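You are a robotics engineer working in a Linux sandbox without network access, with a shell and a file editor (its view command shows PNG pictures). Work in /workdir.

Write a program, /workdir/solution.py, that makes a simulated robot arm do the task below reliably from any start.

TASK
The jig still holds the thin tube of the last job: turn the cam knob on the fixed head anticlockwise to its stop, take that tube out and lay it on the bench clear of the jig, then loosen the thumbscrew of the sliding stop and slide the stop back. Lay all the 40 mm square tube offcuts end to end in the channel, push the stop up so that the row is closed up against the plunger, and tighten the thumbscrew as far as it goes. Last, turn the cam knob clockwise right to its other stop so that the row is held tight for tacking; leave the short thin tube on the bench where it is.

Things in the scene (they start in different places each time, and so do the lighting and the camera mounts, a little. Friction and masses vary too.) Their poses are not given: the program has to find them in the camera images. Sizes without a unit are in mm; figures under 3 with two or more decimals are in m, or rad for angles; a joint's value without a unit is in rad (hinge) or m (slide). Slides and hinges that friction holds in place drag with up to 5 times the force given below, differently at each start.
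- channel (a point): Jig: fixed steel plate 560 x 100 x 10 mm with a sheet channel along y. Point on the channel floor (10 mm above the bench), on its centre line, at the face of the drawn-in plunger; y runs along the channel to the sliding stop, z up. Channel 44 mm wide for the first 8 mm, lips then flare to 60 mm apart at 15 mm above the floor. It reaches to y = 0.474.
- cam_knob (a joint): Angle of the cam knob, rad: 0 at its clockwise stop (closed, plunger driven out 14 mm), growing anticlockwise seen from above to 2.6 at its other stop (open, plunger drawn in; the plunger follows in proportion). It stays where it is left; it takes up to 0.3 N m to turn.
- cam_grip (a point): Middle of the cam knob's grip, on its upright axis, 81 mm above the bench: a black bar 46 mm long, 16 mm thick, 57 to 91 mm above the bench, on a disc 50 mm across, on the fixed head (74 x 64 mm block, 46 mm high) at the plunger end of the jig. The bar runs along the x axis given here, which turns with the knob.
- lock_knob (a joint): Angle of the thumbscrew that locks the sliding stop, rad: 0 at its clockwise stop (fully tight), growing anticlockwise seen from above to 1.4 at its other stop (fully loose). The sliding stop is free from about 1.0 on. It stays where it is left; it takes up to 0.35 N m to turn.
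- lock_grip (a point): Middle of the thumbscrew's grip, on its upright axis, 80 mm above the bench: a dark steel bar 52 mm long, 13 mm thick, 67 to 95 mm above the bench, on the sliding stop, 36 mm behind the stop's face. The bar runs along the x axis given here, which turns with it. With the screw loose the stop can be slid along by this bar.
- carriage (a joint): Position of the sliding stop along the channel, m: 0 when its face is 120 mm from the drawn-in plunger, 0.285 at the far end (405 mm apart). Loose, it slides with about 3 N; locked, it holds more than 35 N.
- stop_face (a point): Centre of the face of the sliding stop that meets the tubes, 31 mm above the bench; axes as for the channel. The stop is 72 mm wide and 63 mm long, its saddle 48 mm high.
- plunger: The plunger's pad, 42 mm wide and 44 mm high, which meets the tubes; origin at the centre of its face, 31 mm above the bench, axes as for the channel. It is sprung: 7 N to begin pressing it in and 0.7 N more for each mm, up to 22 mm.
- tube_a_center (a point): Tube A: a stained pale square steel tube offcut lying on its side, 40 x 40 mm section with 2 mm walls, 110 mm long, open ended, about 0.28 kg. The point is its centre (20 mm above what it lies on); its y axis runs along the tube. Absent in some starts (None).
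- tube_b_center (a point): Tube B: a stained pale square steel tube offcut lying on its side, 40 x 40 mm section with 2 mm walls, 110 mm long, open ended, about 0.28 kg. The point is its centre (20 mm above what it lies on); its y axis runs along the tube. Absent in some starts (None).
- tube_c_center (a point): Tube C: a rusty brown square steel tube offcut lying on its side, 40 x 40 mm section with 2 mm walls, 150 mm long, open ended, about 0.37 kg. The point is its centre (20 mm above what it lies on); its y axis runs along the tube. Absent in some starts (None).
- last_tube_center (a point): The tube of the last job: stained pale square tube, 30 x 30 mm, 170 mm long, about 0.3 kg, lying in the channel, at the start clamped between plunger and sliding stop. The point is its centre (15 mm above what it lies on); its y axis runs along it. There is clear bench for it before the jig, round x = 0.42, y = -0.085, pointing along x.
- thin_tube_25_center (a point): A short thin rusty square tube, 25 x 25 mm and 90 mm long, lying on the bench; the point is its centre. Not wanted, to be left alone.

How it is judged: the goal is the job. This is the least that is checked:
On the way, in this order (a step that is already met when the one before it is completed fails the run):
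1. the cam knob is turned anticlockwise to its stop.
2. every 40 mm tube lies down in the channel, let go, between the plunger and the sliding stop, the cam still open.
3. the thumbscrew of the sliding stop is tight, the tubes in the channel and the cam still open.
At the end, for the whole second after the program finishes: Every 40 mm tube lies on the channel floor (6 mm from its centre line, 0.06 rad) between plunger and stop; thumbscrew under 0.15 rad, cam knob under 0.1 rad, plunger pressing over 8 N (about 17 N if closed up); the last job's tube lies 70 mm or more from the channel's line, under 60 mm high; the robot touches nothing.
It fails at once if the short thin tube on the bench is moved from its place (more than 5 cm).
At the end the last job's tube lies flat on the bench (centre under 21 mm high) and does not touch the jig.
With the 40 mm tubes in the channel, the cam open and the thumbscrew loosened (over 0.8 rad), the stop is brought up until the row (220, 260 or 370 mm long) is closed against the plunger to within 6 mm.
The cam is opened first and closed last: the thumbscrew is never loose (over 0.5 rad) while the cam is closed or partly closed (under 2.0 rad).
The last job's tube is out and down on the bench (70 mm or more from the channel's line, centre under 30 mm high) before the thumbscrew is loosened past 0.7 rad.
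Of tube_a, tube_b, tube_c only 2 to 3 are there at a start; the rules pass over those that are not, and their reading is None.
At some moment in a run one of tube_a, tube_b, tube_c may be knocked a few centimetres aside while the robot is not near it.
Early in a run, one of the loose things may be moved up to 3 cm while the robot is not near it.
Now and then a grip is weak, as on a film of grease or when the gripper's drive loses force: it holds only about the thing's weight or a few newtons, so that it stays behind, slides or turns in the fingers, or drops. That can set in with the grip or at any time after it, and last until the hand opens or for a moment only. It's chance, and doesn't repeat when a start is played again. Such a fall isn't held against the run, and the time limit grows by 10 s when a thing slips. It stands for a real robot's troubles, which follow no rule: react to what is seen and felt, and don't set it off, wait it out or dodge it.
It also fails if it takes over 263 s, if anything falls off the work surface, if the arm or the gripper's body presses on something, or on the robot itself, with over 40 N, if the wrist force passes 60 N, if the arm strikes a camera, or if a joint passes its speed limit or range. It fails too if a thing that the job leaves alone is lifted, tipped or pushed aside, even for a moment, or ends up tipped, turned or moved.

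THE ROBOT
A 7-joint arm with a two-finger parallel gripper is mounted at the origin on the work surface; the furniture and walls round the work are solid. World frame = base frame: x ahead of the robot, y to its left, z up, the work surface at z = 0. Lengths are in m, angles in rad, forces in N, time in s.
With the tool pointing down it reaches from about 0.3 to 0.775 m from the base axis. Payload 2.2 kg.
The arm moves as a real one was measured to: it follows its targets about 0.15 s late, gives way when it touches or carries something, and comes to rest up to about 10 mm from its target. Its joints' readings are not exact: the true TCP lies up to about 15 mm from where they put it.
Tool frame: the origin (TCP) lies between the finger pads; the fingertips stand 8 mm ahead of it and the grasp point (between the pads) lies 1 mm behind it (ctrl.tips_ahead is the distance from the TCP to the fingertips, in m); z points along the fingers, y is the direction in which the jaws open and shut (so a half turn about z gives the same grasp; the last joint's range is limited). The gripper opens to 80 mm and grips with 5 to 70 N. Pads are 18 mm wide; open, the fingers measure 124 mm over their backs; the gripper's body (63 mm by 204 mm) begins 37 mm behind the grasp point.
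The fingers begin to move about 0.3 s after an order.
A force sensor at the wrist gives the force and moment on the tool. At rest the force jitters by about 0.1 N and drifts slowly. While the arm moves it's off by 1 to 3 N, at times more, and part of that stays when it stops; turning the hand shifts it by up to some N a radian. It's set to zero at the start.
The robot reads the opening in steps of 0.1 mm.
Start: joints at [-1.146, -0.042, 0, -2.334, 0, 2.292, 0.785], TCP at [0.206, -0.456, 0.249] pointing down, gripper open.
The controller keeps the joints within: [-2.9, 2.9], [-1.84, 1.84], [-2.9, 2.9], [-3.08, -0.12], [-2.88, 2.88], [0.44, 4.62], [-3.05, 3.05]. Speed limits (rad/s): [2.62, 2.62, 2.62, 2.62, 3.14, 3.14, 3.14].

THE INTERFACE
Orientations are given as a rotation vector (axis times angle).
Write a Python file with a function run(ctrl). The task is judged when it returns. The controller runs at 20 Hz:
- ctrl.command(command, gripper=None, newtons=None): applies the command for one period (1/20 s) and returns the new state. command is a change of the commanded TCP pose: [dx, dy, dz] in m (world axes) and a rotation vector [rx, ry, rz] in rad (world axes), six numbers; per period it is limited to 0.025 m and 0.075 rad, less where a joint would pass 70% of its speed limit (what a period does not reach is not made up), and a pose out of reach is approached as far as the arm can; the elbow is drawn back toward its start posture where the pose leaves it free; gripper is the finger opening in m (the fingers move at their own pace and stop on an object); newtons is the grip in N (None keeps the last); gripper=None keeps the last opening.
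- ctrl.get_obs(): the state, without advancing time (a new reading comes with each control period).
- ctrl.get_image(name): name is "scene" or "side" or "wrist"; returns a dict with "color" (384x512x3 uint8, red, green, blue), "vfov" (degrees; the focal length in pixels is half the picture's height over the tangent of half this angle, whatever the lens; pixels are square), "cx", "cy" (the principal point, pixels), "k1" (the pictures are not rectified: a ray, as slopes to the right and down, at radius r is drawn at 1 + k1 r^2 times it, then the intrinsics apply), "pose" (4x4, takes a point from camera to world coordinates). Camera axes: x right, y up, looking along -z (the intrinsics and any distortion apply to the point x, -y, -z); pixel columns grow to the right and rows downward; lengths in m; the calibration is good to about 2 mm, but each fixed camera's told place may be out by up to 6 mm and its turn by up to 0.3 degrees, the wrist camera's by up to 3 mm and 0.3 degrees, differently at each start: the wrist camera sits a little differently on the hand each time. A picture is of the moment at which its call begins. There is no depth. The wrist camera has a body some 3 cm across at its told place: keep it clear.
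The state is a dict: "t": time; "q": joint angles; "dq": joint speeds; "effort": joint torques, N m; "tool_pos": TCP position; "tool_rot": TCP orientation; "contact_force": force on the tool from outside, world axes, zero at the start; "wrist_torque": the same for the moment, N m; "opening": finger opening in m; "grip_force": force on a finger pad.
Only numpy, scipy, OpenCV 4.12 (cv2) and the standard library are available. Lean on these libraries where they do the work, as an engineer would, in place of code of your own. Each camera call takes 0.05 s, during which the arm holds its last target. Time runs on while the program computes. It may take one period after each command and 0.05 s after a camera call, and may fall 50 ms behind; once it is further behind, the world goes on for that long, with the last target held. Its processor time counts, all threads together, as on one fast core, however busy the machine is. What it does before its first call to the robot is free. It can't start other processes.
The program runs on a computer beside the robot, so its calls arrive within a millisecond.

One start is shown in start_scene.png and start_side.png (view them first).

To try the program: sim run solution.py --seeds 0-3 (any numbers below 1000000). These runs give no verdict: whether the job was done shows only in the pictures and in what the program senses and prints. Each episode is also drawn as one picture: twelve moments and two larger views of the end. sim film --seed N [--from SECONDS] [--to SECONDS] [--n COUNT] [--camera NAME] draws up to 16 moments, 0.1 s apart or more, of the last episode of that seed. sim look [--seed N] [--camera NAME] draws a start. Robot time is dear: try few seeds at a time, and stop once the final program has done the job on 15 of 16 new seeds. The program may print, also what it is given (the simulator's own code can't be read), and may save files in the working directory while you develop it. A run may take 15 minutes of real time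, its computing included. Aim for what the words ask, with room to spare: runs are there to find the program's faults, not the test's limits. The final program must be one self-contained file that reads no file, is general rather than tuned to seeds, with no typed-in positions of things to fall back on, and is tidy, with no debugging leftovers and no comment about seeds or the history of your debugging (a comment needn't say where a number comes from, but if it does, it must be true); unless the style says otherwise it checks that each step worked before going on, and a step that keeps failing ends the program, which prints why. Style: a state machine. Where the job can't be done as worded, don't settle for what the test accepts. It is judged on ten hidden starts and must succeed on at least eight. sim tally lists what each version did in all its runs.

```bash
cd /workdir; ls -la; sim --help; nproc; python3 -V
```

View /workdir/start_scene.png

View /workdir/start_side.png

```text
total 632
drwxr-xr-x  3 agent agent   4096 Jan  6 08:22 .
drwxr-xr-x 23 root  root    4096 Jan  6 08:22 ..
drwxr-xr-x  2 agent agent   4096 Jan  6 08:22 pics
-rw-r--r--  1 agent agent 278697 Jan  1  1970 start_scene.png
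-rw-r--r--  1 agent agent 349241 Jan  1  1970 start_side.png
usage: sim [-h] {run,look,film,tally} ...

positional arguments:
  {run,look,film,tally}

options:
  -h, --help            show this help message and exit
4
Python 3.13.15
```

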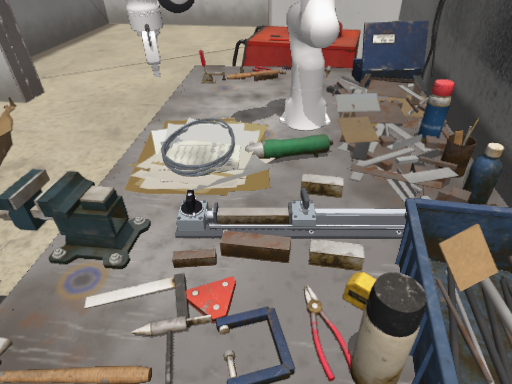

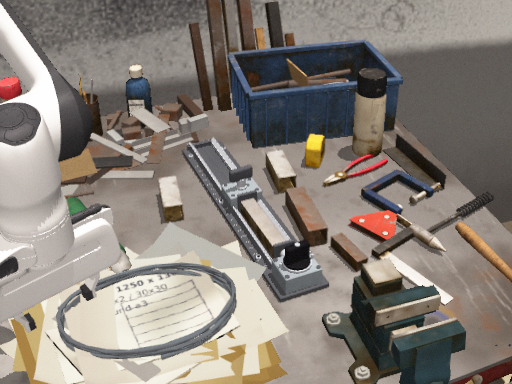

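```bash
cd /workdir; for c in run look film tally; do sim $c --help; done; ls pics; sim look --seed 1; sim look --seed 2 --camera wrist; ls pics; python3 -c "import cv2,scipy,numpy;print(cv2.__version__,scipy.__version__,numpy.__version__)"; pip list 2>/dev/null
```

```text
usage: sim run [-h] [--seeds SEEDS] [--film] program

positional arguments:
  program

options:
  -h, --help     show this help message and exit
  --seeds SEEDS
  --film
usage: sim look [-h] [--seed SEED] [--camera CAMERA]

options:
  -h, --help       show this help message and exit
  --seed SEED
  --camera CAMERA
usage: sim film [-h] [--seed SEED] [--from START] [--to STOP] [--n N]
                [--camera CAMERA]

options:
  -h, --help       show this help message and exit
  --seed SEED
  --from START
  --to STOP
  --n N
  --camera CAMERA
usage: sim tally [-h] [program]

positional arguments:
  program

options:
  -h, --help  show this help message and exit
picture: /workdir/pics/look_1.png
picture: /workdir/pics/look_2.png
look_1.png
look_2.png
4.12.0 1.16.1 2.3.5
```

View /workdir/pics/look_1.png

View /workdir/pics/look_2.png

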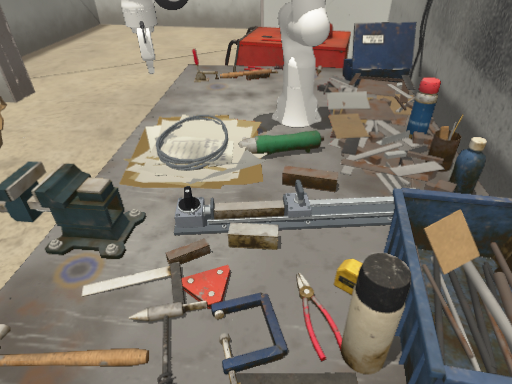

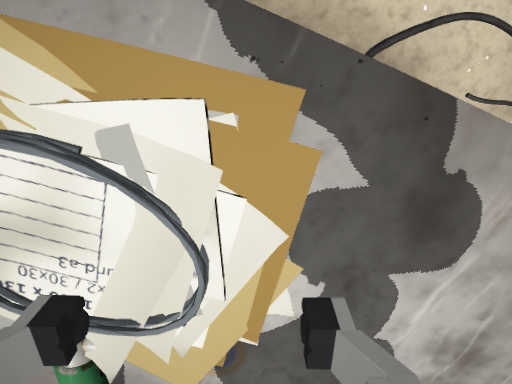

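```bash
mkdir -p /workdir/dev/data; cd /workdir; cat > dev/survey.py <<'E'
import numpy as np, pickle, time, os
from scipy.spatial.transform import Rotation as R
def run(ctrl):
    np.set_printoptions(precision=4,suppress=True,linewidth=150)
    o=ctrl.get_obs(); print(o, ctrl.tips_ahead, [a for a in dir(ctrl) if a[0]!='_'])
    out=[]
    def snap(n):
        im=ctrl.get_image(n); im['obs']=ctrl.get_obs(); im['name']=n; out.append(im); return im
    for n in ['scene','side','wrist']:
        im=snap(n); print(n,{k:v for k,v in im.items() if k not in('color','obs')})
    p=np.array(o['tool_pos']); r=R.from_rotvec(o['tool_rot'])
    print(r.as_matrix())
    T=np.eye(4);T[:3,:3]=r.as_matrix();T[:3,3]=p
    print(np.linalg.inv(T)@im['pose'])
    def go(pt,yaw):
        nonlocal p,r
        rt=R.from_euler('z',yaw)*R.from_euler('x',np.pi)
        d=np.array(pt)-p; dr=(rt*r.inv()).as_rotvec()
        n=int(max(np.linalg.norm(d)/0.012,np.linalg.norm(dr)/0.04,8))+1
        s=np.diff((1-np.cos(np.linspace(0,np.pi,n+1)))/2)
        for k in s: ctrl.command(np.r_[d*k,dr*k])
        p=np.array(pt);r=rt
        for i in range(12):
            o=ctrl.command(np.zeros(6))
        print(round(o['t'],2),np.array(o['tool_pos'])-p,(R.from_rotvec(o['tool_rot'])*rt.inv()).as_rotvec(),np.array(o['q']),np.array(o['contact_force']))
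    go([0.3,-0.3,0.33],-0.5)
    for pt in [(0.45,-0.12,0.33),(0.45,0.1,0.33),(0.55,0.1,0.25),(0.55,-0.1,0.25),(0.42,-0.1,0.25),(0.42,0.1,0.25)]:
        go(pt,0); snap('wrist')
    snap('scene');snap('side')
    i=0
    while os.path.exists(f'/workdir/dev/data/s{i}.pkl'): i+=1
    pickle.dump(out,open(f'/workdir/dev/data/s{i}.pkl','wb'))
E
sim run dev/survey.py --seeds 0; ls dev/data pics
```

```text
seed 0: ran (11.65 s)
  peaks (forces smoothed over 0.04 s; joint_speed as a share of its limit): {'wrist_N': 2.57, 'joint_speed': 0.44}
  printed:
    {'t': 0.0, 'q': array([-1.1461, -0.0423,  0.0002, -2.3362, -0.    ,  2.2924,  0.7854]), 'dq': array([-0.0014, -0.0006, -0.0009,  0.0001,  0.001 ,  0.0019,  0.    ]), 'effort': array([ -0.0163, -27.0323,  -0.0404,  21.0602,   0.4647,   2.375 ,   0.0489]), 'tool_pos': array([ 0.2058, -0.4548,  0.2486]), 'tool_rot': array([-2.6391,  1.7027,  0.0021]), 'contact_force': array([0., 0., 0.]), 'wrist_torque': array([-0.0027, -0.0017, -0.004 ]), 'grip_force': 0.0, 'opening': 0.08054599999999999} 0.008 ['MotionError', 'command', 'get_image', 'get_obs', 'tips_ahead']
    scene {'vfov': 56.771999685500894, 'cx': 261.6426688917014, 'cy': 194.3622398864283, 'k1': 0.029478833173805542, 'pose': array([[-0.1126, -0.5618,  0.8196,  1.2618],
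           [ 0.9935, -0.0498,  0.1024,  0.0032],
           [-0.0167,  0.8258,  0.5637,  0.5636],
           [ 0.    ,  0.    ,  0.    ,  1.    ]]), 'name': 'scene'}
    side {'vfov': 31.129074131058783, 'cx': 254.48021824561584, 'cy': 190.0481123300905, 'k1': -0.3493538739183908, 'pose': array([[ 0.9592,  0.1792, -0.2186,  0.2831],
           [-0.282 ,  0.553 , -0.784 , -1.1081],
           [-0.0196,  0.8137,  0.581 ,  0.838 ],
           [ 0.    ,  0.    ,  0.    ,  1.    ]]), 'name': 'side'}
    wrist {'vfov': 61.72140893073433, 'cx': 255.20583317950363, 'cy': 189.44221083307275, 'k1': -0.035065259188393844, 'pose': array([[-0.9112,  0.3807,  0.1575,  0.2181],
           [-0.412 , -0.8411, -0.3504, -0.5418],
           [-0.0009, -0.3842,  0.9233,  0.3336],
           [ 0.    ,  0.    ,  0.    ,  1.    ]]), 'name': 'wrist'}
    [[ 0.4122 -0.9111 -0.0007]
     [-0.9111 -0.4122  0.0014]
     [-0.0016  0.     -1.    ]]
    [[-0.0002  0.9239  0.3827  0.0842]
     [ 1.     -0.0002  0.001   0.0246]
     [ 0.001   0.3827 -0.9239 -0.0851]
     [ 0.      0.      0.      1.    ]]
    1.6 [ 0.0007 -0.0031 -0.001 ] [-0.0197  0.0085 -0.0125] [-0.909  -0.3726  0.1192 -2.4574  0.0271  2.0951  0.4867] [-0.5898  0.3867 -0.1818]
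    3.2 [-0.0019  0.0009 -0.001 ] [ 0.0002 -0.0052 -0.0155] [-0.5245 -0.2621  0.2508 -2.3457  0.0762  2.0951  0.481 ] [-0.9191 -0.4529 -0.1602]
    4.8 [-0.0006 -0.0016 -0.0002] [-0.0003 -0.0091  0.0103] [-0.1484 -0.2847  0.3449 -2.3575  0.1077  2.0951  0.9056] [-1.0473 -0.327  -0.3049]
    6.0 [ 0.002   0.0013 -0.004 ] [0.0175 0.0007 0.0079] [-0.0523  0.1341  0.2343 -2.124  -0.0177  2.2568  0.9687] [-0.3948 -0.0449  0.3923]
    7.5 [-0.001  -0.0024 -0.0023] [-0.013  -0.0011 -0.012 ] [-0.1895  0.1202  0.0084 -2.1334 -0.0177  2.2567  0.6275] [-0.7677 -0.3477 -0.0646]
    8.7 [-0.0027 -0.0001  0.0012] [-0.0041  0.019  -0.0121] [-0.2117 -0.2423 -0.021  -2.546  -0.0177  2.2861  0.5772] [-0.7569 -0.3936 -0.0126]
    10.2 [-0.0029 -0.0035 -0.0011] [-0.0121  0.0141  0.0134] [ 0.02   -0.2471  0.2105 -2.5526  0.0564  2.2935  0.9582] [-1.0444 -0.16   -0.0698]
seed 0 drawn, picture: /workdir/pics/film_1_0.png
1 run
dev/data:
s0.pkl

pics:
film_1_0.png
look_1.png
look_2.png
```

```bash
cd /workdir; cat > dev/mont.py <<'E'
import pickle,sys,cv2,numpy as np
def mont(ims,cols=3,s=1):
    ims=[cv2.resize(i,None,fx=s,fy=s,interpolation=cv2.INTER_CUBIC) for i in ims]
    while len(ims)%cols: ims.append(ims[0]*0)
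    return np.vstack([np.hstack(ims[i:i+cols]) for i in range(0,len(ims),cols)])[:,:,::-1]
if __name__=='__main__':
    d=pickle.load(open(sys.argv[1],'rb'))
    idx=eval(sys.argv[2])
    cv2.imwrite('/workdir/pics/m.png',mont([d[i]['color'] for i in idx],int(sys.argv[3]),float(sys.argv[4])))
E
python3 dev/mont.py dev/data/s0.pkl 'range(3,9)' 2 1.5
```

View /workdir/pics/m.png

View /workdir/pics/film_1_0.png

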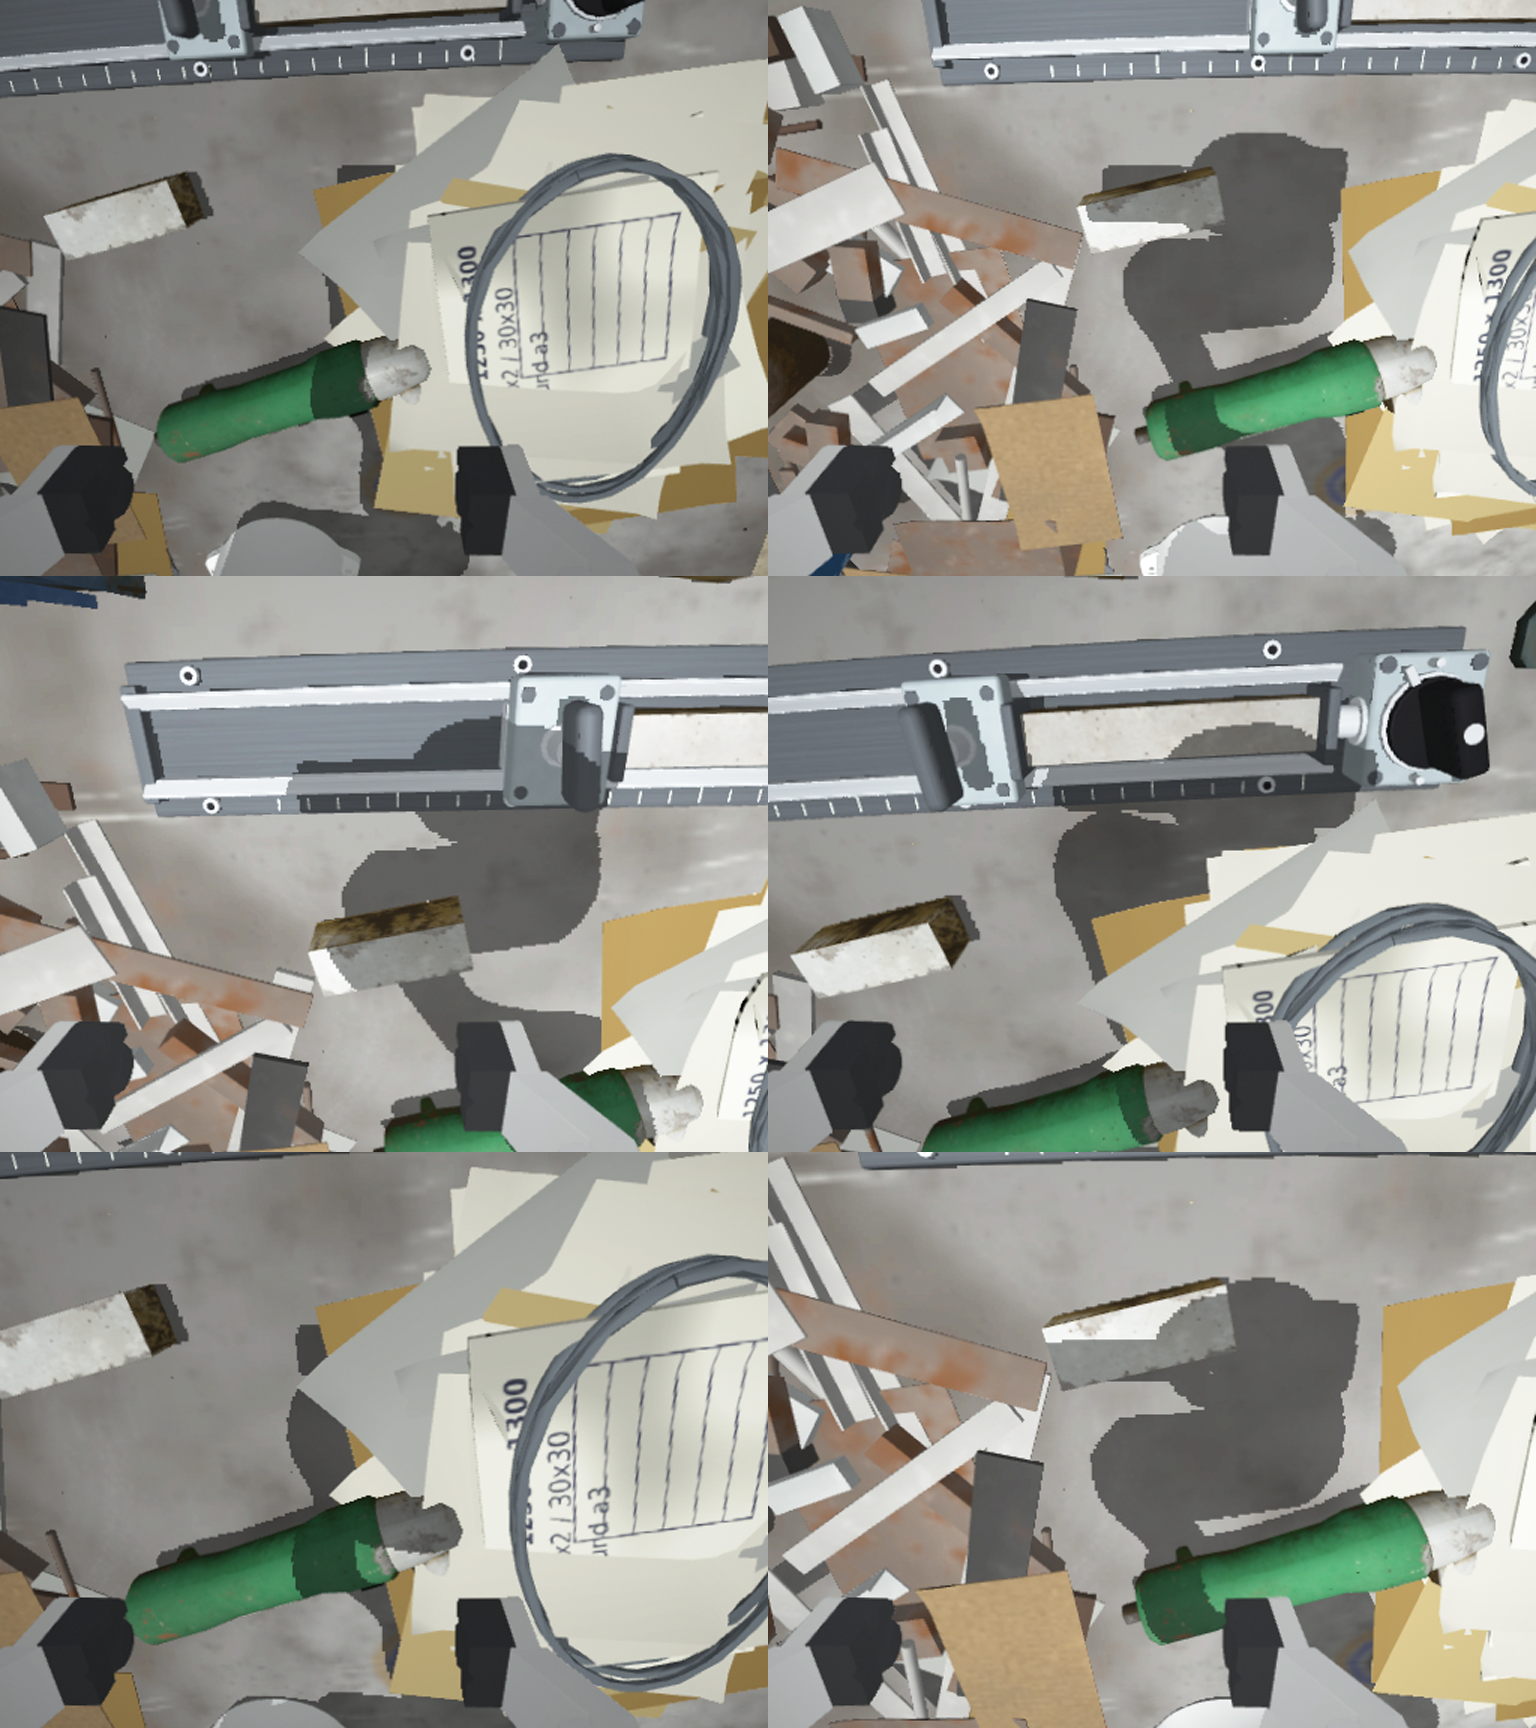

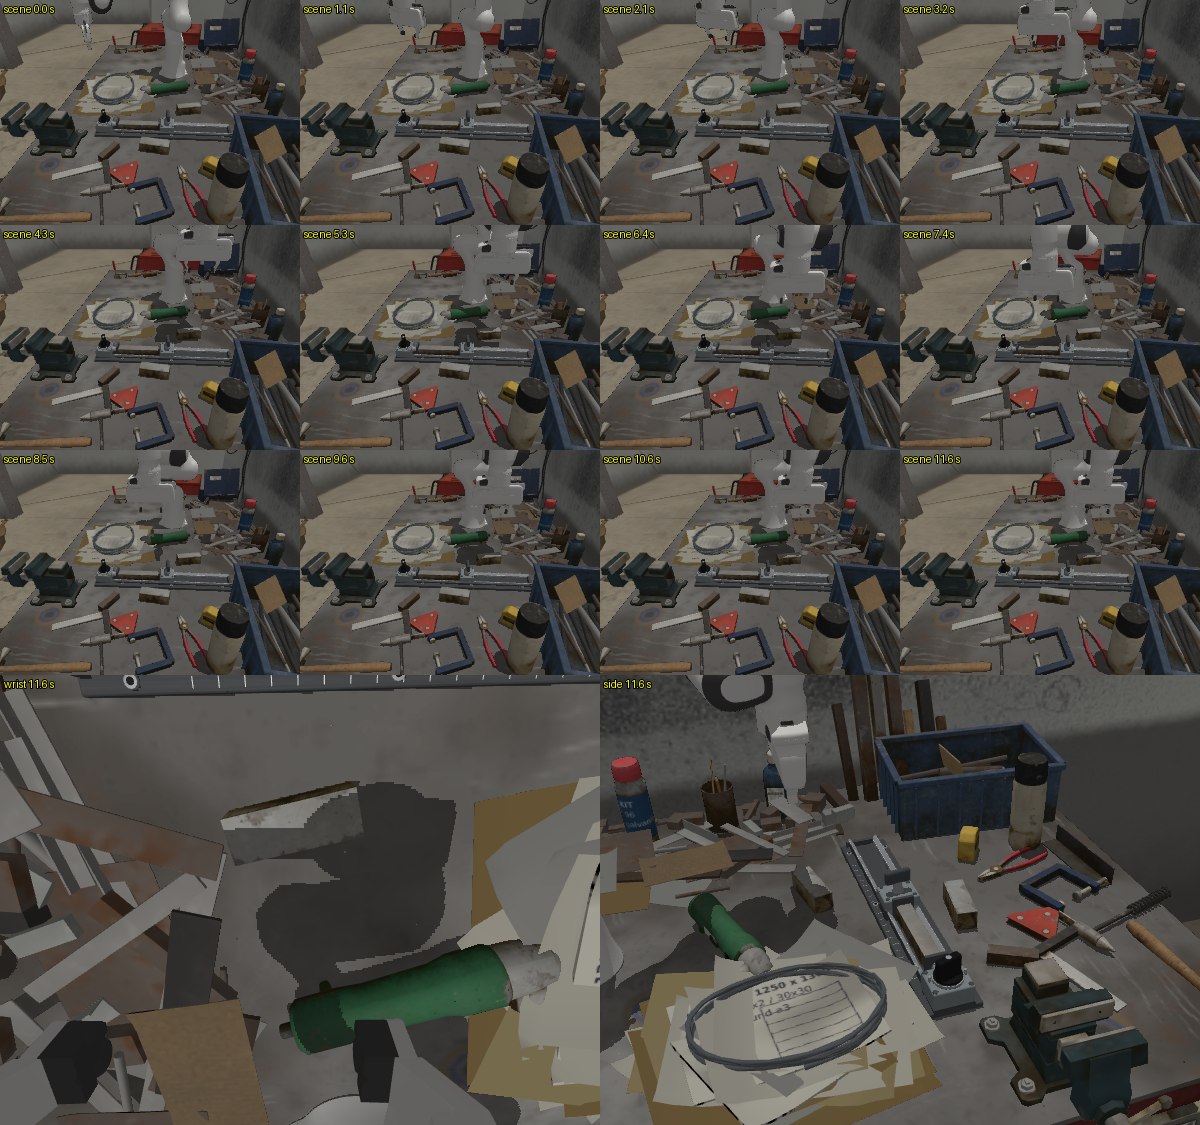

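```bash
cd /workdir; for s in 2 3 4 5 6 7 8 9 10 11 12 13; do sim look --seed $s --camera side >/dev/null; done; python3 -c "
import cv2,numpy as np
I=[cv2.imread(f'pics/look_{s}.png') for s in range(2,14)]
cv2.imwrite('pics/m.png',np.vstack([np.hstack(I[i:i+3]) for i in range(0,12,3)]))"
```

View /workdir/pics/m.png

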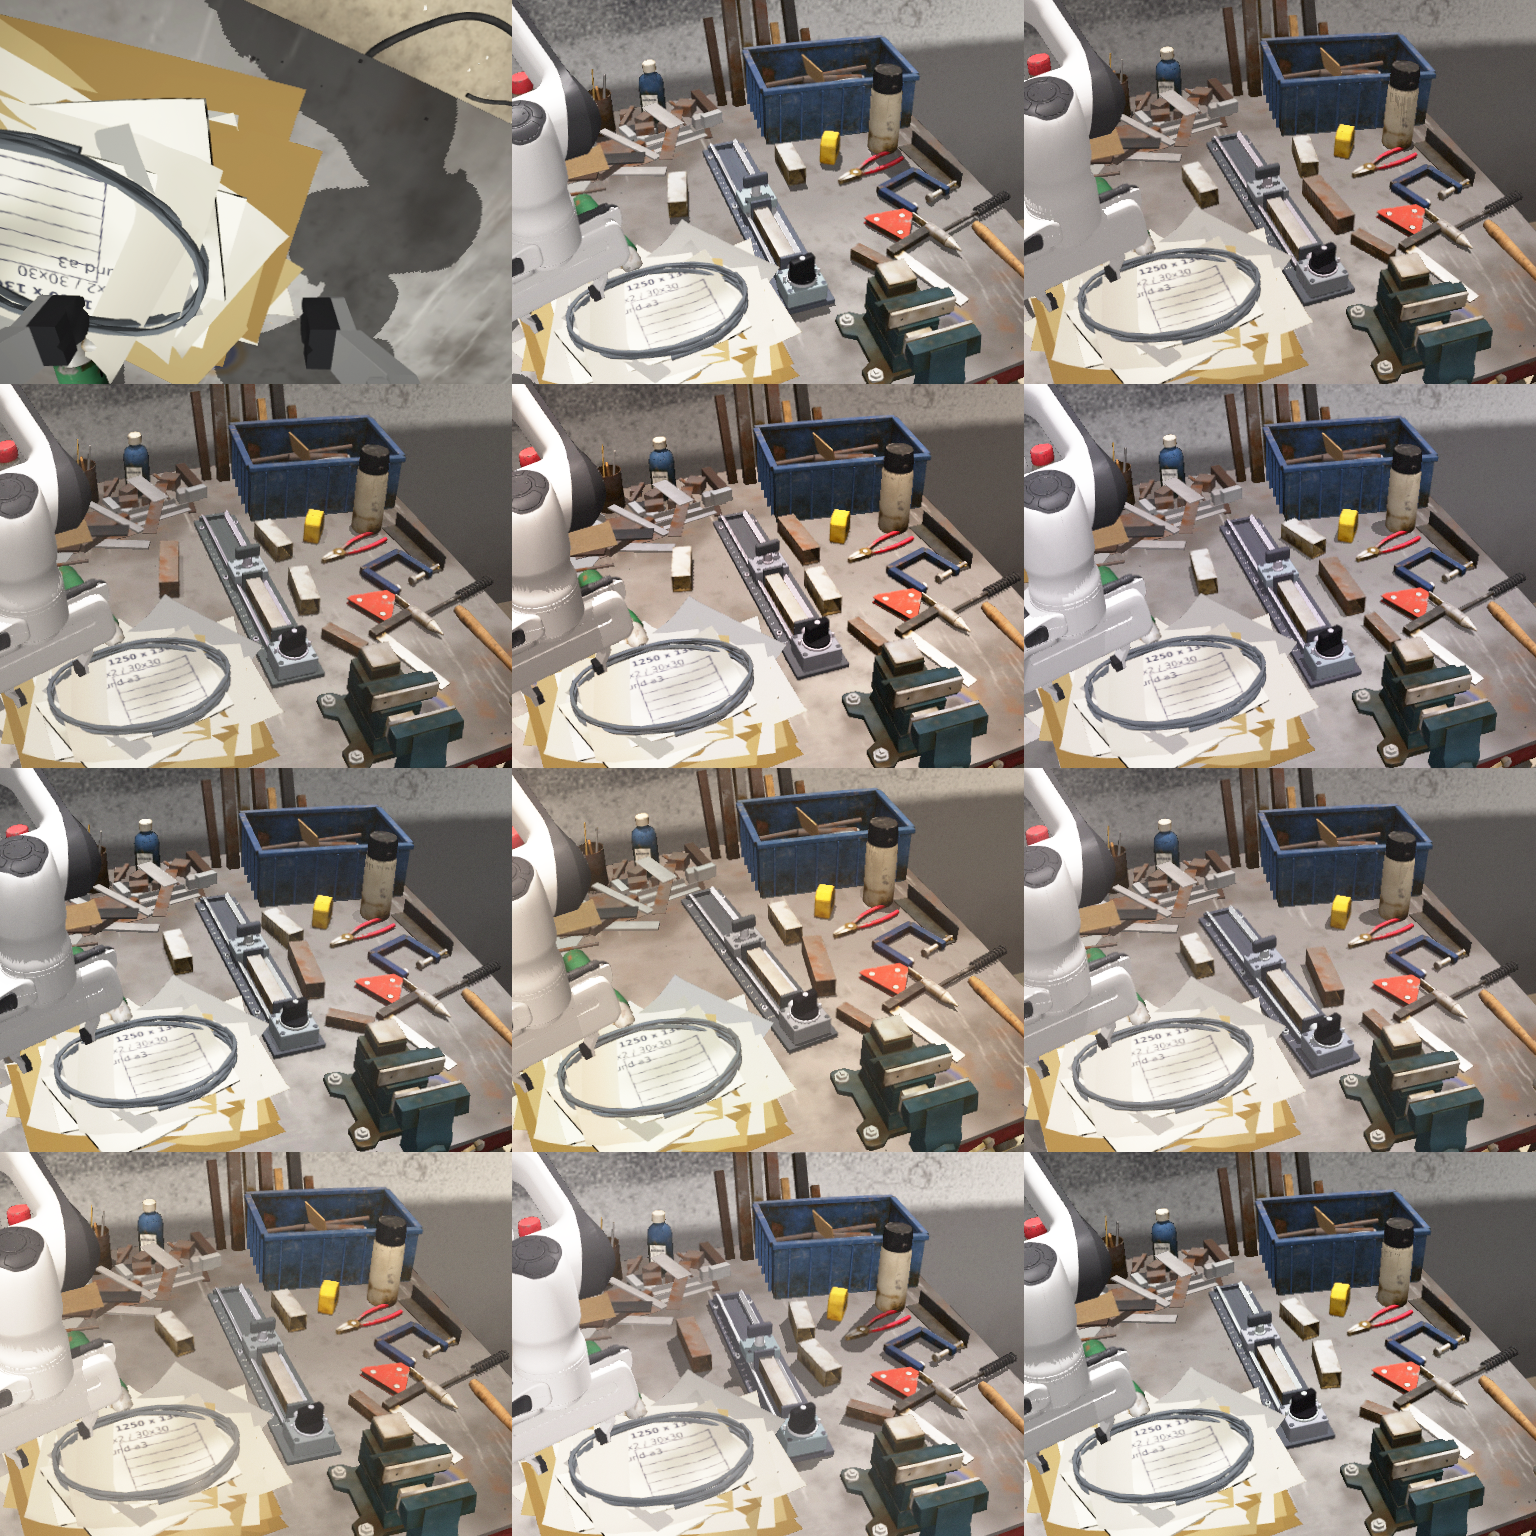

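```bash
cd /workdir; cat > dev/u.py <<'E'
import numpy as np,cv2,pickle
np.set_printoptions(precision=4,suppress=True,linewidth=160)
def proj(im,P):
    T=im['pose'];c=(P-T[:3,3])@T[:3,:3]
    x=c[...,0]/-c[...,2];y=c[...,1]/c[...,2]
    f=192/np.tan(np.radians(im['vfov'])/2);k=1+im['k1']*(x*x+y*y)
    return np.stack([im['cx']+f*k*x,im['cy']+f*k*y],-1)
def ray(im,uv):
    f=192/np.tan(np.radians(im['vfov'])/2);d=(np.array(uv,float)-[im['cx'],im['cy']])/f;x=d.copy()
    for i in range(10): x=d/(1+im['k1']*(x*x).sum(-1,keepdims=True))
    return np.stack([x[...,0],-x[...,1],-np.ones_like(x[...,0])],-1)@im['pose'][:3,:3].T
def onz(im,uv,z):
    r=ray(im,uv);c=im['pose'][:3,3];return c+r*((z-c[2])/r[...,2:])
def ortho(im,z,xr=(0.25,0.9),yr=(-0.4,0.45),res=0.001,grid=True):
    X,Y=np.meshgrid(np.arange(xr[1],xr[0],-res),np.arange(yr[1],yr[0],-res),indexing='ij')
    uv=proj(im,np.stack([X,Y,X*0+z],-1)).astype(np.float32)
    o=cv2.remap(im['color'],uv[...,0],uv[...,1],cv2.INTER_CUBIC)
    if grid:
        for x in np.arange(0,1,0.1):
            r=int((xr[1]-x)/res);cv2.line(o,(0,r),(5000,r),(0,255,255),1);cv2.putText(o,'%.1f'%x,(0,r-2),0,0.5,(255,255,0))
        for y in np.arange(-.5,.6,0.1):
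            r=int((yr[1]-y)/res);cv2.line(o,(r,0),(r,5000),(0,255,255),1);cv2.putText(o,'%.1f'%y,(r,12),0,0.5,(255,255,0))
    return o
def save(o,n='m'): cv2.imwrite(f'/workdir/pics/{n}.png',o[:,:,::-1])
def load(n): return pickle.load(open(f'/workdir/dev/data/{n}.pkl','rb'))
E
cd dev; python3 -c "
from u import *
d=load('s0')
save(np.hstack([ortho(d[0],0),ortho(d[1],0)]))"
```

View /workdir/pics/m.png

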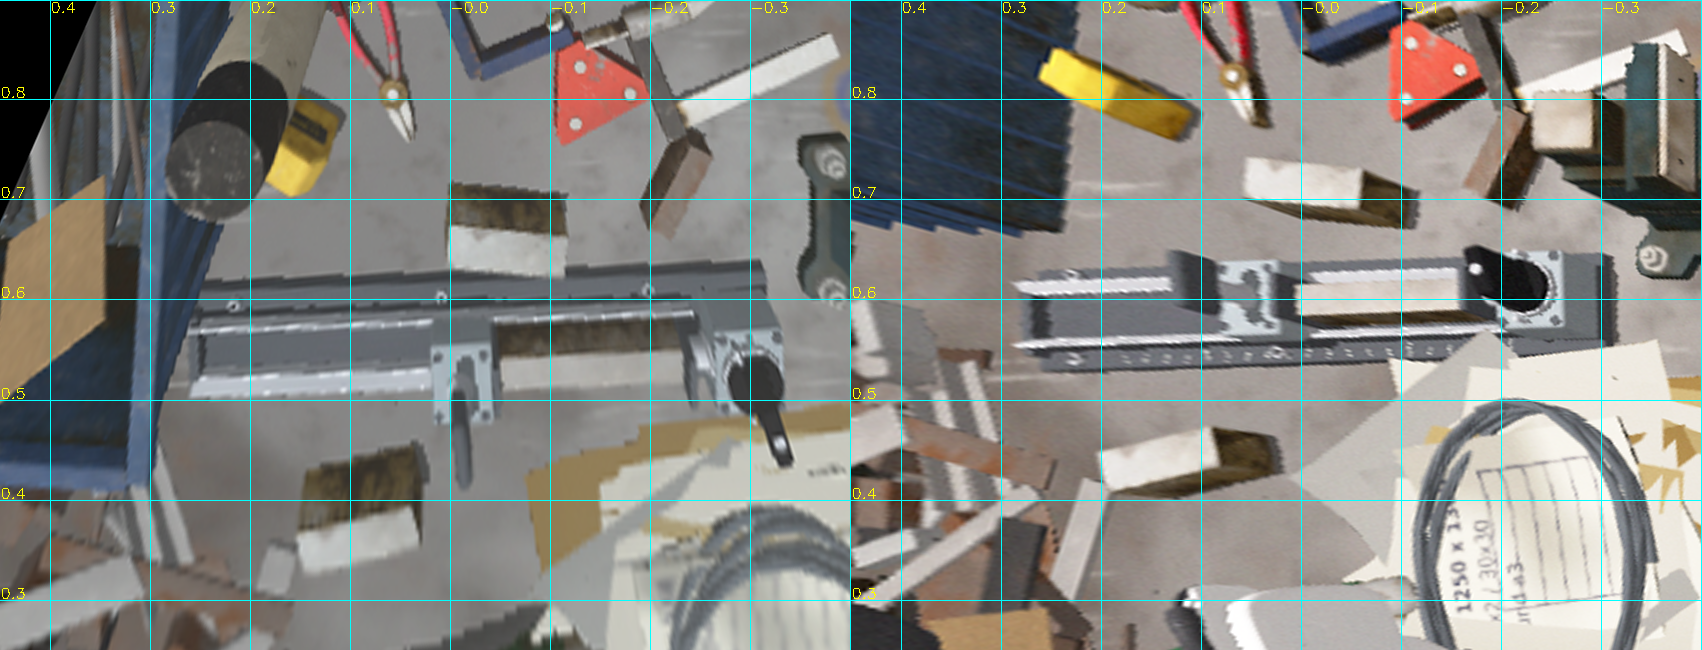

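```bash
cd /workdir; python3 - <<'E'
s=open('dev/survey.py').read()
a=s.index("    for pt in [(0.45");b=s.index("    snap('scene');snap('side')")
s=s[:a]+"""    H=np.pi/2
    for pt,yaw in [((0.45,-0.15,0.33),0),((0.62,-0.15,0.33),0),((0.68,0.0,0.30),0),((0.62,0.12,0.33),0),((0.50,0.08,0.30),0),((0.6,0.05,0.18),0),((0.62,-0.27,0.19),0),
       ((0.58,-0.22,0.19),H),((0.58,0.0,0.19),H),((0.58,0.18,0.26),H),((0.56,-0.1,0.3),2.6),((0.56,-0.1,0.3),0),((0.58,-0.18,0.2),-H),((0.68,-0.05,0.2),-H),((0.58,0.05,0.3),-H),((0.43,0.08,0.16),-H)]:
        go(pt,yaw); snap('wrist')
    for i in range(25): ctrl.command(np.zeros(6),gripper=0.0)
    snap('wrist')
"""+s[b:]
s=s.replace("im=snap(n); print(n,{k:v for k,v in im.items() if k not in('color','obs')})","im=snap(n); print(n,im['vfov'],im['cx'],im['cy'],im['k1'])").replace("print(o, ctrl.tips_ahead, [a for a in dir(ctrl) if a[0]!='_'])","pass")
s=s.replace("""    i=0
    while os.path.exists(f'/workdir/dev/data/s{i}.pkl'): i+=1
""","    i=int(out[0]['pose'][0,3]*1e6)%100000;print(i)\n")
open('dev/survey.py','w').write(s)
E
time sim run dev/survey.py --seeds 6-8; ls dev/data
```

```text
seed 6: ran (33.0 s)
  peaks (forces smoothed over 0.04 s; joint_speed as a share of its limit): {'wrist_N': 3.06, 'joint_speed': 0.58}
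  printed:
    scene 56.771999685500894 261.6426688917014 194.3622398864283 0.029478833173805542
    side 31.129074131058783 254.48021824561584 190.0481123300905 -0.3493538739183908
    wrist 61.72140893073433 255.20583317950363 189.44221083307275 -0.035065259188393844
    [[ 0.4122 -0.9111 -0.0007]
     [-0.9111 -0.4122  0.0014]
     [-0.0015  0.     -1.    ]]
    [[-0.0002  0.9239  0.3828  0.0842]
     [ 1.     -0.0002  0.001   0.0246]
     [ 0.001   0.3828 -0.9239 -0.0851]
     [ 0.      0.      0.      1.    ]]
    1.6 [ 0.0007 -0.0031 -0.001 ] [-0.0197  0.0085 -0.0125] [-0.909  -0.3726  0.1192 -2.4574  0.0271  2.095   0.4867] [-0.6376 -0.059   0.3201]
    3.1 [-0.0018  0.0007 -0.0013] [-0.0032 -0.0031 -0.0152] [-0.566  -0.2327  0.2335 -2.3184  0.0593  2.095   0.4326] [-0.4388  0.3556 -0.0003]
    4.5 [ 0.0015  0.0006 -0.0027] [ 0.0104 -0.0204  0.0105] [-0.4067  0.271   0.1862 -1.7184 -0.0383  2.0021  0.5631] [-0.642  -0.2184 -0.1615]
    5.85 [-0.0012 -0.0002 -0.0015] [ 0.0076 -0.0151  0.0066] [-0.1417  0.4207  0.1676 -1.5722 -0.0668  2.0021  0.8174] [-0.8703 -0.1569  0.1039]
    7.1 [ 0.0024 -0.0022 -0.0023] [-0.0135  0.0017  0.0077] [ 0.0449  0.2645  0.1626 -1.7197 -0.0601  1.9759  1.0034] [-0.9728  0.1834  0.0848]
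    8.3 [-0.0012 -0.0032 -0.0003] [-0.0241  0.0177 -0.0105] [ 0.0574 -0.0863  0.1001 -2.2387 -0.0145  2.1314  0.9608] [-0.7408 -0.1559  0.008 ]
    9.65 [ 0.0007 -0.0004 -0.0035] [-0.0013  0.0001 -0.0151] [ 0.0573  0.3487  0.0263 -2.0103 -0.0145  2.3586  0.8928] [-0.5757 -0.0028 -0.1476]
    11.65 [-0.0019 -0.0002  0.0001] [-0.024  -0.0105 -0.0083] [-0.334   0.5167 -0.0854 -1.7086  0.0309  2.2427  0.3669] [-0.6703 -0.2616  0.0751]
    14.3 [ 0.003   0.0007 -0.0035] [ 0.0172  0.0169 -0.017 ] [-0.4902  0.3981  0.138  -1.9024 -0.0565  2.2745 -1.0937] [-0.6781 -0.8119  0.0012]
    15.9 [ 0.0019 -0.0003 -0.0035] [0.0089 0.0216 0.008 ] [-0.1706  0.2912  0.1736 -2.0688 -0.0565  2.3335 -0.7575] [-0.5754 -0.5438 -0.3889]
    17.4 [-0.0003 -0.0019 -0.0005] [ 0.0039 -0.0198  0.0107] [ 0.12    0.2341  0.1888 -1.9519 -0.0565  2.2013 -0.4599] [-0.7683 -0.1286  0.0219]
    19.35 [ 0.0034 -0.0033 -0.0049] [-0.0164 -0.0095 -0.0128] [-0.155   0.0983 -0.0229 -2.0328 -0.0146  2.1432 -1.9718] [-0.0781 -0.8281  0.1409]
    23.3 [ 0.0034 -0.0031 -0.0049] [-0.0152 -0.0095  0.0172] [-0.1329  0.0983 -0.0456 -2.0328 -0.0104  2.1432  0.5955] [-0.8124  0.0879  0.2294]
    25.95 [-0.0065  0.0009  0.0008] [-0.006   0.0199  0.0164] [-0.1664  0.3149 -0.1407 -1.9897  0.0419  2.2841  2.0115] [ 0.0858  0.1498 -0.0424]
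    27.3 [-0.0017  0.0017 -0.0007] [ 0.0127 -0.0156  0.0074] [-0.0499  0.5212 -0.0281 -1.672   0.0347  2.2073  2.2542] [ 0.0068 -0.1572  0.302 ]
    28.7 [-0.0014  0.0022 -0.001 ] [0.0147 0.0118 0.0087] [ 0.0577  0.1298  0.029  -1.9753  0.0137  2.0945  2.4271] [ 0.1394 -0.0237 -0.2335]
    30.25 [ 0.0007 -0.0007 -0.0037] [0.0022 0.0285 0.0078] [ 0.1194 -0.0073  0.0614 -2.5825  0.0137  2.5474  2.5178] [-0.048   0.1409 -0.0652]
    79517
seed 7: ran (33.0 s)
  peaks (forces smoothed over 0.04 s; joint_speed as a share of its limit): {'wrist_N': 3.06, 'joint_speed': 0.58}
  printed:
    scene 56.771999685500894 261.6426688917014 194.3622398864283 0.029478833173805542
    side 31.129074131058783 254.48021824561584 190.0481123300905 -0.3493538739183908
    wrist 61.72140893073433 255.20583317950363 189.44221083307275 -0.035065259188393844
    [[ 0.4122 -0.9111 -0.0007]
     [-0.9111 -0.4122  0.0015]
     [-0.0016  0.     -1.    ]]
    [[-0.0002  0.9239  0.3827  0.0842]
     [ 1.     -0.0002  0.001   0.0246]
     [ 0.0009  0.3827 -0.9239 -0.0851]
     [ 0.      0.      0.      1.    ]]
    1.6 [ 0.0007 -0.0031 -0.001 ] [-0.0197  0.0084 -0.0125] [-0.909  -0.3726  0.1192 -2.4573  0.0271  2.0951  0.4867] [-0.3348 -0.2336  0.0832]
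    3.1 [-0.0018  0.0007 -0.0012] [-0.0032 -0.0032 -0.0153] [-0.566  -0.2327  0.2335 -2.3184  0.0593  2.0951  0.4326] [-0.3186  0.036  -0.4379]
    4.5 [ 0.0015  0.0005 -0.0027] [ 0.0103 -0.0204  0.0105] [-0.4067  0.271   0.1862 -1.7184 -0.0383  2.0022  0.5631] [-0.4424  0.2534 -0.3696]
    5.85 [-0.0013 -0.0002 -0.0015] [ 0.0076 -0.0151  0.0066] [-0.1417  0.4207  0.1676 -1.5723 -0.0668  2.0021  0.8173] [-0.6108  0.2149  0.3925]
    7.1 [ 0.0024 -0.0022 -0.0022] [-0.0136  0.0016  0.0077] [ 0.0448  0.2645  0.1625 -1.7198 -0.0602  1.976   1.0034] [-0.4492  0.4325 -0.0291]
    8.3 [-0.0012 -0.0032 -0.0003] [-0.0241  0.0177 -0.0106] [ 0.0574 -0.0863  0.1001 -2.2387 -0.0145  2.1314  0.9608] [-0.4203  0.0292 -0.2983]
    9.65 [ 0.0007 -0.0005 -0.0035] [-0.0013  0.0001 -0.0151] [ 0.0573  0.3486  0.0263 -2.0103 -0.0145  2.3586  0.8928] [-0.6335  0.2354 -0.0344]
    11.65 [-0.0019 -0.0002  0.0001] [-0.024  -0.0105 -0.0083] [-0.334   0.5167 -0.0854 -1.7087  0.0309  2.2427  0.3668] [-0.2115 -0.0492 -0.1867]
    14.3 [ 0.003   0.0007 -0.0034] [ 0.0172  0.0168 -0.0169] [-0.4903  0.3981  0.138  -1.9023 -0.0564  2.2744 -1.0938] [-0.5944 -0.3416 -0.2362]
    15.9 [ 0.0019 -0.0003 -0.0035] [0.009  0.0216 0.0081] [-0.1706  0.2912  0.1736 -2.0688 -0.0564  2.3334 -0.7576] [-0.668   0.0979 -0.0807]
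    17.4 [-0.0003 -0.0019 -0.0004] [ 0.004  -0.0198  0.0108] [ 0.1199  0.2341  0.1889 -1.9519 -0.0564  2.2013 -0.46  ] [-0.9643 -0.1922  0.0172]
    19.35 [ 0.0034 -0.0033 -0.0049] [-0.0164 -0.0094 -0.0128] [-0.1551  0.0983 -0.0229 -2.0327 -0.0146  2.1431 -1.9718] [-0.5089 -0.44   -0.2933]
    23.3 [ 0.0034 -0.0031 -0.0049] [-0.0152 -0.0095  0.0172] [-0.133   0.0983 -0.0456 -2.0327 -0.0103  2.143   0.5955] [-0.3558  0.0882 -0.069 ]
    25.95 [-0.0065  0.0009  0.0008] [-0.006   0.02    0.0164] [-0.1664  0.3149 -0.1407 -1.9896  0.0418  2.284   2.0116] [-0.3062 -0.1637 -0.1203]
    27.3 [-0.0017  0.0017 -0.0007] [ 0.0127 -0.0156  0.0074] [-0.0499  0.5212 -0.0281 -1.6719  0.0346  2.2073  2.2542] [ 0.0742 -0.4772 -0.1684]
    28.7 [-0.0014  0.0022 -0.0009] [0.0146 0.0118 0.0087] [ 0.0577  0.1298  0.029  -1.9753  0.0136  2.0944  2.4271] [-0.1519 -0.1716 -0.24  ]
    30.25 [ 0.0007 -0.0007 -0.0037] [0.0022 0.0286 0.0077] [ 0.1194 -0.0073  0.0614 -2.5825  0.0136  2.5473  2.5178] [-0.0853 -0.1614  0.0003]
    47860
seed 8: ran (33.0 s)
  peaks (forces smoothed over 0.04 s; joint_speed as a share of its limit): {'wrist_N': 3.06, 'joint_speed': 0.58}
  printed:
    scene 56.771999685500894 261.6426688917014 194.3622398864283 0.029478833173805542
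    side 31.129074131058783 254.48021824561584 190.0481123300905 -0.3493538739183908
    wrist 61.72140893073433 255.20583317950363 189.44221083307275 -0.035065259188393844
    [[ 0.4121 -0.9111 -0.0006]
     [-0.9111 -0.4121  0.0014]
     [-0.0015 -0.     -1.    ]]
    [[-0.0002  0.9238  0.3828  0.0842]
     [ 1.     -0.0002  0.0009  0.0246]
     [ 0.0009  0.3828 -0.9238 -0.0851]
     [ 0.      0.      0.      1.    ]]
    1.6 [ 0.0007 -0.0031 -0.001 ] [-0.0197  0.0085 -0.0124] [-0.909  -0.3726  0.1192 -2.4574  0.0271  2.095   0.4867] [0.5697 0.089  0.1474]
    3.1 [-0.0018  0.0007 -0.0013] [-0.0032 -0.0031 -0.0153] [-0.566  -0.2327  0.2335 -2.3184  0.0593  2.095   0.4326] [ 0.7742 -0.2353 -0.0198]
    4.5 [ 0.0015  0.0006 -0.0027] [ 0.0103 -0.0204  0.0105] [-0.4067  0.271   0.1863 -1.7184 -0.0383  2.0021  0.5631] [ 0.9688 -0.0342 -0.0666]
    5.85 [-0.0012 -0.0002 -0.0015] [ 0.0076 -0.0151  0.0066] [-0.1417  0.4207  0.1676 -1.5722 -0.0668  2.0021  0.8174] [0.7552 0.092  0.1419]
    7.1 [ 0.0024 -0.0022 -0.0023] [-0.0136  0.0017  0.0078] [ 0.0449  0.2645  0.1625 -1.7197 -0.0602  1.9759  1.0034] [ 0.6666  0.6829 -0.1275]
    8.3 [-0.0012 -0.0032 -0.0003] [-0.0241  0.0178 -0.0105] [ 0.0574 -0.0863  0.1001 -2.2387 -0.0145  2.1314  0.9608] [1.044  0.0965 0.0096]
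    9.65 [ 0.0007 -0.0004 -0.0035] [-0.0013  0.0001 -0.015 ] [ 0.0573  0.3487  0.0263 -2.0103 -0.0145  2.3586  0.8928] [ 0.4646  0.3485 -0.1327]
    11.65 [-0.0019 -0.0002  0.0001] [-0.024  -0.0105 -0.0082] [-0.3339  0.5167 -0.0854 -1.7087  0.0309  2.2427  0.3668] [ 0.8873  0.1394 -0.3268]
    14.3 [ 0.003   0.0007 -0.0034] [ 0.0172  0.0168 -0.0169] [-0.4902  0.398   0.138  -1.9024 -0.0565  2.2745 -1.0938] [1.104  1.1681 0.1882]
    15.9 [ 0.0019 -0.0003 -0.0035] [0.009  0.0216 0.0081] [-0.1706  0.2913  0.1736 -2.0689 -0.0565  2.3335 -0.7576] [1.2531 0.9384 0.168 ]
    17.4 [-0.0003 -0.0019 -0.0005] [ 0.0039 -0.0198  0.0108] [ 0.12    0.2341  0.1888 -1.9519 -0.0565  2.2013 -0.4599] [1.1856 1.6423 0.0626]
    19.35 [ 0.0034 -0.0033 -0.0049] [-0.0164 -0.0095 -0.0128] [-0.155   0.0983 -0.0229 -2.0328 -0.0146  2.1432 -1.9718] [0.3406 1.2569 0.1466]
    23.3 [ 0.0034 -0.0031 -0.0049] [-0.0152 -0.0095  0.0172] [-0.1329  0.0983 -0.0456 -2.0328 -0.0104  2.1432  0.5955] [0.5843 0.1449 0.111 ]
    25.95 [-0.0065  0.0009  0.0008] [-0.006   0.02    0.0164] [-0.1664  0.3149 -0.1407 -1.9897  0.0419  2.284   2.0115] [-0.1759  0.2727  0.1023]
    27.3 [-0.0017  0.0017 -0.0007] [ 0.0128 -0.0156  0.0074] [-0.0499  0.5212 -0.0281 -1.672   0.0347  2.2073  2.2542] [-0.1124  0.3012 -0.2617]
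    28.7 [-0.0014  0.0022 -0.001 ] [0.0147 0.0118 0.0087] [ 0.0577  0.1298  0.029  -1.9753  0.0137  2.0944  2.4271] [-0.0878  0.1005 -0.066 ]
    30.25 [ 0.0007 -0.0007 -0.0037] [0.0022 0.0286 0.0078] [ 0.1194 -0.0073  0.0614 -2.5825  0.0137  2.5474  2.5177] [-0.1338  0.0086  0.0695]
    46919
seed 6 drawn, picture: /workdir/pics/film_4_6.png
seed 7 drawn, picture: /workdir/pics/film_4_7.png
seed 8 drawn, picture: /workdir/pics/film_4_8.png
3 run
s0.pkl
s46919.pkl
s47860.pkl
s79517.pkl

real	0m39.533s
user	0m0.032s
sys	0m0.015s
```

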